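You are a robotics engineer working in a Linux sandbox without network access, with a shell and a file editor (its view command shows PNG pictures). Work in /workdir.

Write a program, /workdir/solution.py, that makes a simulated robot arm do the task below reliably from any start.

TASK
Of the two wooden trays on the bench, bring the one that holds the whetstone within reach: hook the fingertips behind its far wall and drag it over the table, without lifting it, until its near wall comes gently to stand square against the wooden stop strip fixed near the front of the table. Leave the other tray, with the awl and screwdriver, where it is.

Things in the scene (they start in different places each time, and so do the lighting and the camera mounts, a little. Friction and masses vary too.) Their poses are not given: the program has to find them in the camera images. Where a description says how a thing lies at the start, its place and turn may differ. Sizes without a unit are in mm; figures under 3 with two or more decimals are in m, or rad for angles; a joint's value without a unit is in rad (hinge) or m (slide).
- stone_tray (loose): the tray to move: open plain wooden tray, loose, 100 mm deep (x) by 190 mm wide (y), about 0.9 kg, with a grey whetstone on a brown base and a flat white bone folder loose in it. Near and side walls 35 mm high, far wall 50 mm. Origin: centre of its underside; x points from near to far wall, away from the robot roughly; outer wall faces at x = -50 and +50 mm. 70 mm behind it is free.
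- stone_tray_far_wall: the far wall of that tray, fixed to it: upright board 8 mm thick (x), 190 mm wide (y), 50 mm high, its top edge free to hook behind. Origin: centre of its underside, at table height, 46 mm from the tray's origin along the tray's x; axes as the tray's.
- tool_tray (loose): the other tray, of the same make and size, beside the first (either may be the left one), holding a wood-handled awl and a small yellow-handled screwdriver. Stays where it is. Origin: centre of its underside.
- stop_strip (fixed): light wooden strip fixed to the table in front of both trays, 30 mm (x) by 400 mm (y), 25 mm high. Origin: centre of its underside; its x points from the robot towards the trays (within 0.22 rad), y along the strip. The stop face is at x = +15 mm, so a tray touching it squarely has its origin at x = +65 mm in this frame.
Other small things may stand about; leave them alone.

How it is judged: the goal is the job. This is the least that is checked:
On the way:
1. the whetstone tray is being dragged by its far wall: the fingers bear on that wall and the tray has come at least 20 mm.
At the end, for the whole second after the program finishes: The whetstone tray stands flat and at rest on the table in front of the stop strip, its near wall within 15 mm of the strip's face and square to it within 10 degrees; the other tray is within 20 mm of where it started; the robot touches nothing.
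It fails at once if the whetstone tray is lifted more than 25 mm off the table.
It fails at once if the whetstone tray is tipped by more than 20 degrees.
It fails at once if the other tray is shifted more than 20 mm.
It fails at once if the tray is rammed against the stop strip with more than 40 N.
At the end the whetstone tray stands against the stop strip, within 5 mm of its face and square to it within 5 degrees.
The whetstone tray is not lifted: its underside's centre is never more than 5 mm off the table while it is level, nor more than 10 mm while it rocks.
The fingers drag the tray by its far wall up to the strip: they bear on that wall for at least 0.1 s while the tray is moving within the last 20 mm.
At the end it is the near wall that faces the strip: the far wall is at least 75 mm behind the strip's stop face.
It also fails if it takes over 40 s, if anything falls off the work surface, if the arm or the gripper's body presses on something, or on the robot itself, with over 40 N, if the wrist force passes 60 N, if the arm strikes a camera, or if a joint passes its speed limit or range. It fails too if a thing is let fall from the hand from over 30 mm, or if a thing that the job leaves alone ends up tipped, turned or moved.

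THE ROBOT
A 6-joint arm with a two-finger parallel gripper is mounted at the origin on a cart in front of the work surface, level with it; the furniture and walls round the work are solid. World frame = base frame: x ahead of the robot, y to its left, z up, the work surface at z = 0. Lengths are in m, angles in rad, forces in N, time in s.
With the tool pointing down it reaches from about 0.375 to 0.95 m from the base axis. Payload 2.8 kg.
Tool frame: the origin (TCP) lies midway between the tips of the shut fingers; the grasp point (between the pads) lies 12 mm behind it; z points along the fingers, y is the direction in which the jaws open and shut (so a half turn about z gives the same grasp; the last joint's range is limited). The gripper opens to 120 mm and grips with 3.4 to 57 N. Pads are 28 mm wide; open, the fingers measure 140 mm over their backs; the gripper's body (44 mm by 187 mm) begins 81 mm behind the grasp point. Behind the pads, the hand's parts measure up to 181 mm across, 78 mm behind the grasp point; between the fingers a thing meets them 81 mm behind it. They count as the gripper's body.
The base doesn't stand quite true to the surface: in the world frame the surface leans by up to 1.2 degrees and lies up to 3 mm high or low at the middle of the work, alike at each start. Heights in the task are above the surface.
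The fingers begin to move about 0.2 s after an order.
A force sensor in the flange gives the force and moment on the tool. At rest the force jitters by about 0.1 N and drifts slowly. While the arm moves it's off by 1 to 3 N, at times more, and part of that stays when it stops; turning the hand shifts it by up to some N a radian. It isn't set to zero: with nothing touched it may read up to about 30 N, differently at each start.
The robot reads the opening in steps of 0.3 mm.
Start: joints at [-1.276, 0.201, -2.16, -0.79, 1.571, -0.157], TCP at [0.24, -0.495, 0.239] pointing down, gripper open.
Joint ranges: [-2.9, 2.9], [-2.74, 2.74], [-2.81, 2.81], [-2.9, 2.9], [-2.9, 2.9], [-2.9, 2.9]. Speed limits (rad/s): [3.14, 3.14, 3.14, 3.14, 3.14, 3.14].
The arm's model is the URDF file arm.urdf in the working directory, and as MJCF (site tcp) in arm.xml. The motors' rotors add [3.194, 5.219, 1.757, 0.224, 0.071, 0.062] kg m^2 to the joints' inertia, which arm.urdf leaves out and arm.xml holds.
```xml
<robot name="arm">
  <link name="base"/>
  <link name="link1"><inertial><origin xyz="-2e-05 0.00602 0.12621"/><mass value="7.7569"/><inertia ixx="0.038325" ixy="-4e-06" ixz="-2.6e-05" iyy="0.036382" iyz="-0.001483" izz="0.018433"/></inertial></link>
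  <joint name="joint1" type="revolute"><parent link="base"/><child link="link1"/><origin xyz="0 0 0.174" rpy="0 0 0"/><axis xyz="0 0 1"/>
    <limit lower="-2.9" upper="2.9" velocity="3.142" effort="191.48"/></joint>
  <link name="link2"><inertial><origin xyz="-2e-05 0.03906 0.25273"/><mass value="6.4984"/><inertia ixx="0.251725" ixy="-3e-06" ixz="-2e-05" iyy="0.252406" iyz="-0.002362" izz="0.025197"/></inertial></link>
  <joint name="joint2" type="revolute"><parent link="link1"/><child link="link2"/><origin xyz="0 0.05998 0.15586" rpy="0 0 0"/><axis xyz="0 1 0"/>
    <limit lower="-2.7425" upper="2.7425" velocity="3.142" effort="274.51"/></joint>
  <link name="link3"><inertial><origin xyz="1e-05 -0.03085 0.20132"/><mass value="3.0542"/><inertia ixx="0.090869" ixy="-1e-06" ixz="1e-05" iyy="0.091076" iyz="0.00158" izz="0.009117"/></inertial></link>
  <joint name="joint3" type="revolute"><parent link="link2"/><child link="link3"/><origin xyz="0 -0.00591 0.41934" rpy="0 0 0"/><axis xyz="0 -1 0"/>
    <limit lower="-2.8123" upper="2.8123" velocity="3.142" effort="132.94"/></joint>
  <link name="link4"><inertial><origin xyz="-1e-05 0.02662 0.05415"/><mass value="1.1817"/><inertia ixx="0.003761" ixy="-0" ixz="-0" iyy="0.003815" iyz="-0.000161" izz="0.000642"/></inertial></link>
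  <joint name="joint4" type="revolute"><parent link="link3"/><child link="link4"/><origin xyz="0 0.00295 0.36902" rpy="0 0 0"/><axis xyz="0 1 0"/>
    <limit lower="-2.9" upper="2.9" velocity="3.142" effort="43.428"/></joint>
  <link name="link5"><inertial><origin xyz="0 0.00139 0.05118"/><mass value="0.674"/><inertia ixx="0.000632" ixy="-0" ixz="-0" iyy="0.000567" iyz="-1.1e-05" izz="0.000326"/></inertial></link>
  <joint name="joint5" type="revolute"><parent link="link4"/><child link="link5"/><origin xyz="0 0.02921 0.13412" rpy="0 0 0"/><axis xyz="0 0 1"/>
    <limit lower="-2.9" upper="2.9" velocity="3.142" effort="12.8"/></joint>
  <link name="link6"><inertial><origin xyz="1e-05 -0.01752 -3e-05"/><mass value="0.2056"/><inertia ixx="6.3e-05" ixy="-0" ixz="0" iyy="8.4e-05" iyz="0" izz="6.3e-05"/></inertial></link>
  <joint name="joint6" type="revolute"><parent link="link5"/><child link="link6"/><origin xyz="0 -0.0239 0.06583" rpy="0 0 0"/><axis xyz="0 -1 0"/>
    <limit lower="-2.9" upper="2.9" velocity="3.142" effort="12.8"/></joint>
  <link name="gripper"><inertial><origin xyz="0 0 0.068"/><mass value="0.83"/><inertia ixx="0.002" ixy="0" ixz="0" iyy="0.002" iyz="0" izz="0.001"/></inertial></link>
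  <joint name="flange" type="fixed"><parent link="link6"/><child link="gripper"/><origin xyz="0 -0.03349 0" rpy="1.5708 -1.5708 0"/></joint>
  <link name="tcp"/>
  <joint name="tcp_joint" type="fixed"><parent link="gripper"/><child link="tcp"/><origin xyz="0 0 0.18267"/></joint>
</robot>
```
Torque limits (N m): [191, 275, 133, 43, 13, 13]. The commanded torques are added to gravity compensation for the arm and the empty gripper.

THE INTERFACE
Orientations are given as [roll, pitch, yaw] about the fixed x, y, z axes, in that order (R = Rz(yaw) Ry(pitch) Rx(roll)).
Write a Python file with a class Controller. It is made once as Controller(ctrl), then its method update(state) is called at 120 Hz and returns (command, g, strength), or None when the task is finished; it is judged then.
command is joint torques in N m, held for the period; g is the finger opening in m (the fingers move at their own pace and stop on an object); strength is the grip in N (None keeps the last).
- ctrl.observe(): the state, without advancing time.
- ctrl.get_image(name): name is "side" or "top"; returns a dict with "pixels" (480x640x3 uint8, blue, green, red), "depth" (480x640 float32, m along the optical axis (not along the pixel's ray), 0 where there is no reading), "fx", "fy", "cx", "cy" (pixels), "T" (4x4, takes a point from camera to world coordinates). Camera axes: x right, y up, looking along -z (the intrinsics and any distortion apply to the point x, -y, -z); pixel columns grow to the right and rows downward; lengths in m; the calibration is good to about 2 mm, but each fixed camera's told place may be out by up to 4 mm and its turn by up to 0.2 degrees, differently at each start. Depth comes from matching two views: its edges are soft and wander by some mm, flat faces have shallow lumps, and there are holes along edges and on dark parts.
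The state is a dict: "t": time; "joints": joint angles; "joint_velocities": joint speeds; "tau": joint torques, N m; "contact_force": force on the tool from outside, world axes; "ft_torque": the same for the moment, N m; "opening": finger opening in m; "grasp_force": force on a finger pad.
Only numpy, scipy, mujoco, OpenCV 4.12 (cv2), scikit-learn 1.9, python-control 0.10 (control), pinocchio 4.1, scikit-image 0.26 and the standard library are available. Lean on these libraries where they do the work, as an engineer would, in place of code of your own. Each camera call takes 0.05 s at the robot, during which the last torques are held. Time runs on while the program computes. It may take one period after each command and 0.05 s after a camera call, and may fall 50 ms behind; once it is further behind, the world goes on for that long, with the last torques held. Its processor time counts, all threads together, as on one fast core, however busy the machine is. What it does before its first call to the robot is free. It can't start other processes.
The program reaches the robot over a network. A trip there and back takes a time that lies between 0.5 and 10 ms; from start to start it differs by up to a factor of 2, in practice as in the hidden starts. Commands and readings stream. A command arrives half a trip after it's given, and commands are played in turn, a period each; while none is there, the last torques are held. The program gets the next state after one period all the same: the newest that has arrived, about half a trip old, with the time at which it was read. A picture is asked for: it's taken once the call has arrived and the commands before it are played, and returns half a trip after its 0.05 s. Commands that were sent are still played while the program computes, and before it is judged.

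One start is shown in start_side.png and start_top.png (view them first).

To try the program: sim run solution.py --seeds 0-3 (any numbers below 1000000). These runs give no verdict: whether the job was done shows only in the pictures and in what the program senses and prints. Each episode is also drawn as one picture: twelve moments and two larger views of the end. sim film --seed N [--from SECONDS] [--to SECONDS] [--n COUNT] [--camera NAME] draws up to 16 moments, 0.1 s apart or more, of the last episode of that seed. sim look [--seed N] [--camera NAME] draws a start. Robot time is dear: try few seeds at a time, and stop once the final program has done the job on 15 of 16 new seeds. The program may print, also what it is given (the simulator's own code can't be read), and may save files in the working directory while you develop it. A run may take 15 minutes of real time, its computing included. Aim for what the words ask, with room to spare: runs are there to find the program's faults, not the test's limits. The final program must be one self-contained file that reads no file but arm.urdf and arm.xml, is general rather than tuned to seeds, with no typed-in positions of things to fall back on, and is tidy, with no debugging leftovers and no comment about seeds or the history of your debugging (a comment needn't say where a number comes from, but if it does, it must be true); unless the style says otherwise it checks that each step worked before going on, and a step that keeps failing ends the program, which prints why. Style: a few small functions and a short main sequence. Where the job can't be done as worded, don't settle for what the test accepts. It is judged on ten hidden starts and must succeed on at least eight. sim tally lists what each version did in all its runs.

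View /workdir/start_side.png

View /workdir/start_top.png

```bash
cd /workdir; ls -la; cat arm.xml; sim --help; nproc
```

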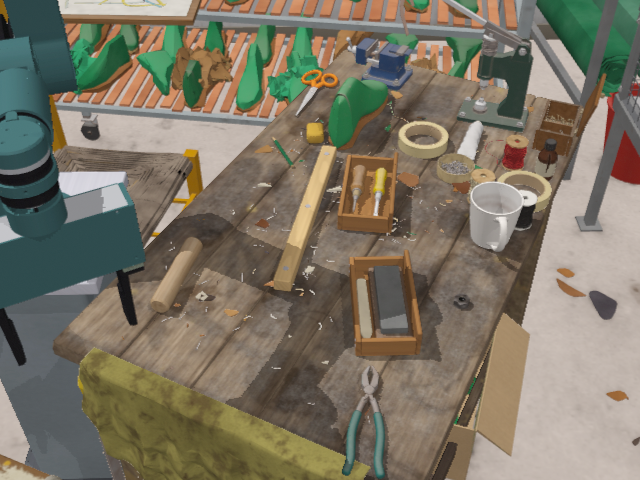

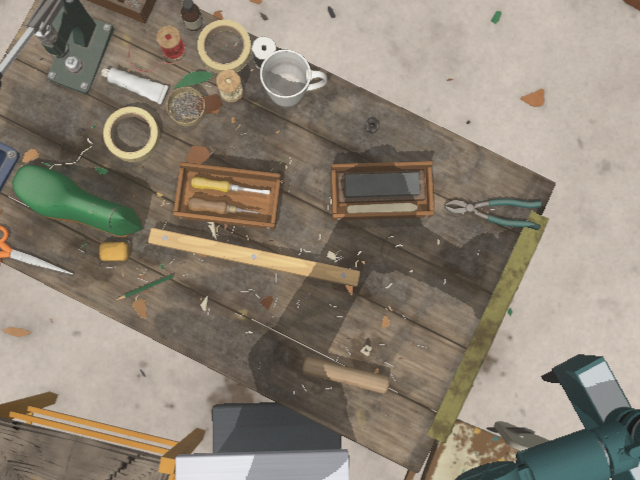

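```text
total 912
drwxr-xr-x  3 agent agent   4096 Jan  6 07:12 .
drwxr-xr-x 23 root  root    4096 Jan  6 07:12 ..
-rw-r--r--  1 agent agent   3051 Jan  1  1970 arm.urdf
-rw-r--r--  1 agent agent   2091 Jan  1  1970 arm.xml
drwxr-xr-x  2 agent agent   4096 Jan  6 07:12 pics
-rw-r--r--  1 agent agent 446829 Jan  1  1970 start_side.png
-rw-r--r--  1 agent agent 459242 Jan  1  1970 start_top.png
<mujoco model="arm">
  <compiler angle="radian" eulerseq="XYZ"/>
  <worldbody>
    <body name="link1" pos="0 0 0.174" euler="0 0 0">
      <joint name="joint1" axis="0 0 1" range="-2.9 2.9" armature="3.19"/>
      <inertial pos="-2e-05 0.00602 0.12621" mass="7.7569" fullinertia="0.038325 0.036382 0.018433 -4e-06 -2.6e-05 -0.001483"/>
      <body name="link2" pos="0 0.05998 0.15586" euler="0 0 0">
        <joint name="joint2" axis="0 1 0" range="-2.7425 2.7425" armature="5.22"/>
        <inertial pos="-2e-05 0.03906 0.25273" mass="6.4984" fullinertia="0.251725 0.252406 0.025197 -3e-06 -2e-05 -0.002362"/>
        <body name="link3" pos="0 -0.00591 0.41934" euler="0 0 0">
          <joint name="joint3" axis="0 -1 0" range="-2.8123 2.8123" armature="1.76"/>
          <inertial pos="1e-05 -0.03085 0.20132" mass="3.0542" fullinertia="0.090869 0.091076 0.009117 -1e-06 1e-05 0.00158"/>
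          <body name="link4" pos="0 0.00295 0.36902" euler="0 0 0">
            <joint name="joint4" axis="0 1 0" range="-2.9 2.9" armature="0.224"/>
            <inertial pos="-1e-05 0.02662 0.05415" mass="1.1817" fullinertia="0.003761 0.003815 0.000642 -0 -0 -0.000161"/>
            <body name="link5" pos="0 0.02921 0.13412" euler="0 0 0">
              <joint name="joint5" axis="0 0 1" range="-2.9 2.9" armature="0.0714"/>
              <inertial pos="0 0.00139 0.05118" mass="0.674" fullinertia="0.000632 0.000567 0.000326 -0 -0 -1.1e-05"/>
              <body name="link6" pos="0 -0.0239 0.06583" euler="0 0 0">
                <joint name="joint6" axis="0 -1 0" range="-2.9 2.9" armature="0.0624"/>
                <inertial pos="1e-05 -0.01752 -3e-05" mass="0.2056" fullinertia="6.3e-05 8.4e-05 6.3e-05 -0 0 0"/>
                <body name="gripper" pos="0 -0.03349 0" euler="1.5708 -1.5708 0">
                  <inertial pos="0 0 0.068" mass="0.83" diaginertia="0.002 0.002 0.001"/>
                  <site name="tcp" pos="0 0 0.18267"/>
                </body>
              </body>
            </body>
          </body>
        </body>
      </body>
    </body>
  </worldbody>
</mujoco>usage: sim [-h] {run,look,film,tally} ...

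positional arguments:
  {run,look,film,tally}

options:
  -h, --help            show this help message and exit
4
```

```bash
cd /workdir; sim run -h; sim look -h; sim film -h; mkdir -p dev; cat > dev/grab.py <<'E'
import numpy as np, pickle, time, os
class Controller:
    def __init__(s, ctrl):
        d={n:[ctrl.get_image(n) for _ in range(2)] for n in ('top','side')}
        d['state']=ctrl.observe()
        i=0
        while os.path.exists(f'/workdir/dev/g{i}.pkl'): i+=1
        pickle.dump(d,open(f'/workdir/dev/g{i}.pkl','wb'))
        print(i,d['state'])
    def update(s,st): return None
E
time sim run dev/grab.py --seeds 0-7; ls dev pics
```

```text
usage: sim run [-h] [--seeds SEEDS] [--film] program

positional arguments:
  program

options:
  -h, --help     show this help message and exit
  --seeds SEEDS
  --film
usage: sim look [-h] [--seed SEED] [--camera CAMERA]

options:
  -h, --help       show this help message and exit
  --seed SEED
  --camera CAMERA
usage: sim film [-h] [--seed SEED] [--from START] [--to STOP] [--n N]
                [--camera CAMERA]

options:
  -h, --help       show this help message and exit
  --seed SEED
  --from START
  --to STOP
  --n N
  --camera CAMERA
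seed 0: ran (1.52 s)
  peaks (forces smoothed over 0.04 s; joint_speed as a share of its limit): {'wrist_N': 0.59, 'joint_speed': 0.01}
  printed:
    3 {'t': 0.225, 'joints': array([-1.27639473,  0.20557979, -2.16681071, -0.78606218,  1.57078619,
           -0.15739872]), 'joint_velocities': array([ 0.00083762,  0.00266429,  0.0001142 , -0.00299137, -0.00097081,
           -0.00114041]), 'tau': array([-5.43043159e-02, -2.34114735e+01,  1.54697457e+01, -3.89502585e+00,
            4.63717997e-03, -1.90054656e-02]), 'contact_force': array([ 3.03710024,  5.39324874, -9.47217565]), 'ft_torque': array([ 0.17951521, -0.00539795,  0.04475448]), 'grasp_force': 0.0, 'opening': 0.120085}
seed 1: ran (1.52 s)
  peaks (forces smoothed over 0.04 s; joint_speed as a share of its limit): {'wrist_N': 0.58, 'joint_speed': 0.01}
  printed:
    2 {'t': 0.2167, 'joints': array([-1.27639489,  0.20558157, -2.16681649, -0.7860545 ,  1.57078729,
           -0.15740328]), 'joint_velocities': array([-0.00060546,  0.0005926 , -0.0002633 , -0.00012997, -0.00166813,
            0.00010777]), 'tau': array([-2.12936916e-02, -2.34465311e+01,  1.54303109e+01, -3.90511278e+00,
           -2.23224213e-02, -6.03837154e-03]), 'contact_force': array([ 0.72610172, -4.90501861, -2.47105843]), 'ft_torque': array([ 0.02471396,  0.0128614 , -0.00590642]), 'grasp_force': 0.0, 'opening': 0.120085}
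seed 2: ran (1.52 s)
  peaks (forces smoothed over 0.04 s; joint_speed as a share of its limit): {'wrist_N': 0.59, 'joint_speed': 0.01}
  printed:
    0 {'t': 0.225, 'joints': array([-1.27639142,  0.20558076, -2.16680972, -0.78606105,  1.57078977,
           -0.15740215]), 'joint_velocities': array([ 5.43809087e-05,  5.70923463e-04, -2.92939505e-04,  5.82878138e-04,
            9.97668501e-04,  9.66672588e-04]), 'tau': array([-1.39852311e-02, -2.34302569e+01,  1.54634340e+01, -3.89943402e+00,
            3.28362865e-02, -9.51295878e-03]), 'contact_force': array([-0.54822522, -1.93447964, -8.18901273]), 'ft_torque': array([ 0.07947994, -0.10865611,  0.03706255]), 'grasp_force': 0.0, 'opening': 0.120085}
seed 3: ran (1.52 s)
  peaks (forces smoothed over 0.04 s; joint_speed as a share of its limit): {'wrist_N': 0.59, 'joint_speed': 0.01}
  printed:
    1 {'t': 0.225, 'joints': array([-1.27639431,  0.20557906, -2.16681004, -0.78605735,  1.5707906 ,
           -0.15739618]), 'joint_velocities': array([ 0.00137365,  0.00111053,  0.00207089,  0.00135654, -0.00211607,
            0.00088201]), 'tau': array([-4.52952144e-02, -2.34408460e+01,  1.54513309e+01, -3.88035677e+00,
           -2.66795237e-02, -9.52929447e-03]), 'contact_force': array([ 2.076275  , -0.32023662, -0.35777445]), 'ft_torque': array([ 0.0021027 , -0.02471036,  0.01877441]), 'grasp_force': 0.0, 'opening': 0.120085}
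seed 4: ran (1.52 s)
  peaks (forces smoothed over 0.04 s; joint_speed as a share of its limit): {'wrist_N': 0.59, 'joint_speed': 0.01}
  printed:
    5 {'t': 0.225, 'joints': array([-1.2763929 ,  0.20557891, -2.16681043, -0.78605935,  1.57079139,
           -0.1574013 ]), 'joint_velocities': array([ 0.00105613,  0.00035145, -0.00189057, -0.00117044, -0.00131639,
           -0.0011473 ]), 'tau': array([-3.29035708e-02, -2.34585102e+01,  1.54613017e+01, -3.92445497e+00,
           -7.66255236e-03, -1.64463128e-02]), 'contact_force': array([-6.08303858, -0.56233418, -1.96181333]), 'ft_torque': array([-0.02881173,  0.16545828,  0.04536521]), 'grasp_force': 0.0, 'opening': 0.120085}
seed 5: ran (1.53 s)
  peaks (forces smoothed over 0.04 s; joint_speed as a share of its limit): {'wrist_N': 0.59, 'joint_speed': 0.01}
  printed:
    4 {'t': 0.2333, 'joints': array([-1.27639586,  0.20557543, -2.16679688, -0.78607081,  1.57078918,
           -0.15739783]), 'joint_velocities': array([-0.00039902,  0.00042329, -0.00036783,  0.0017648 , -0.00047181,
           -0.00253961]), 'tau': array([-6.87493729e-02, -2.34189572e+01,  1.54593142e+01, -3.87214388e+00,
           -1.09583615e-02,  7.65421914e-03]), 'contact_force': array([ 1.25712221, -6.177609  , -1.45312344]), 'ft_torque': array([-0.4196556 , -0.03949865, -0.14581796]), 'grasp_force': 0.0, 'opening': 0.120085}
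seed 6: ran (1.52 s)
  peaks (forces smoothed over 0.04 s; joint_speed as a share of its limit): {'wrist_N': 0.59, 'joint_speed': 0.01}
  printed:
    6 {'t': 0.225, 'joints': array([-1.27639134,  0.2055809 , -2.16680737, -0.78606176,  1.57078941,
           -0.15739629]), 'joint_velocities': array([ 0.00133738, -0.00141855,  0.00115058,  0.00119224,  0.00025944,
           -0.00059287]), 'tau': array([-2.32169313e-02, -2.34223846e+01,  1.54701682e+01, -3.88830659e+00,
            2.47687938e-03,  2.72090959e-02]), 'contact_force': array([-2.80172303,  7.32367094,  0.70686878]), 'ft_torque': array([ 0.22717424,  0.11570465, -0.21692644]), 'grasp_force': 0.0, 'opening': 0.120085}
seed 7: ran (1.53 s)
  peaks (forces smoothed over 0.04 s; joint_speed as a share of its limit): {'wrist_N': 0.59, 'joint_speed': 0.01}
  printed:
    7 {'t': 0.2333, 'joints': array([-1.27639844,  0.20557429, -2.16679944, -0.78607282,  1.57078699,
           -0.15739998]), 'joint_velocities': array([ 0.00120134, -0.00143779, -0.00090523,  0.00064607,  0.00015037,
           -0.00102303]), 'tau': array([-6.55577627e-03, -2.34106985e+01,  1.54580733e+01, -3.88192749e+00,
           -2.21370460e-02,  6.92575413e-05]), 'contact_force': array([ 1.35283065, -4.91901956,  0.41218701]), 'ft_torque': array([-0.1075851, -0.0336194, -0.0606507]), 'grasp_force': 0.0, 'opening': 0.120085}
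8 run
dev:
g0.pkl
g1.pkl
g2.pkl
g3.pkl
g4.pkl
g5.pkl
g6.pkl
g7.pkl
grab.py

pics:

real	0m13.725s
user	0m0.028s
sys	0m0.000s
```

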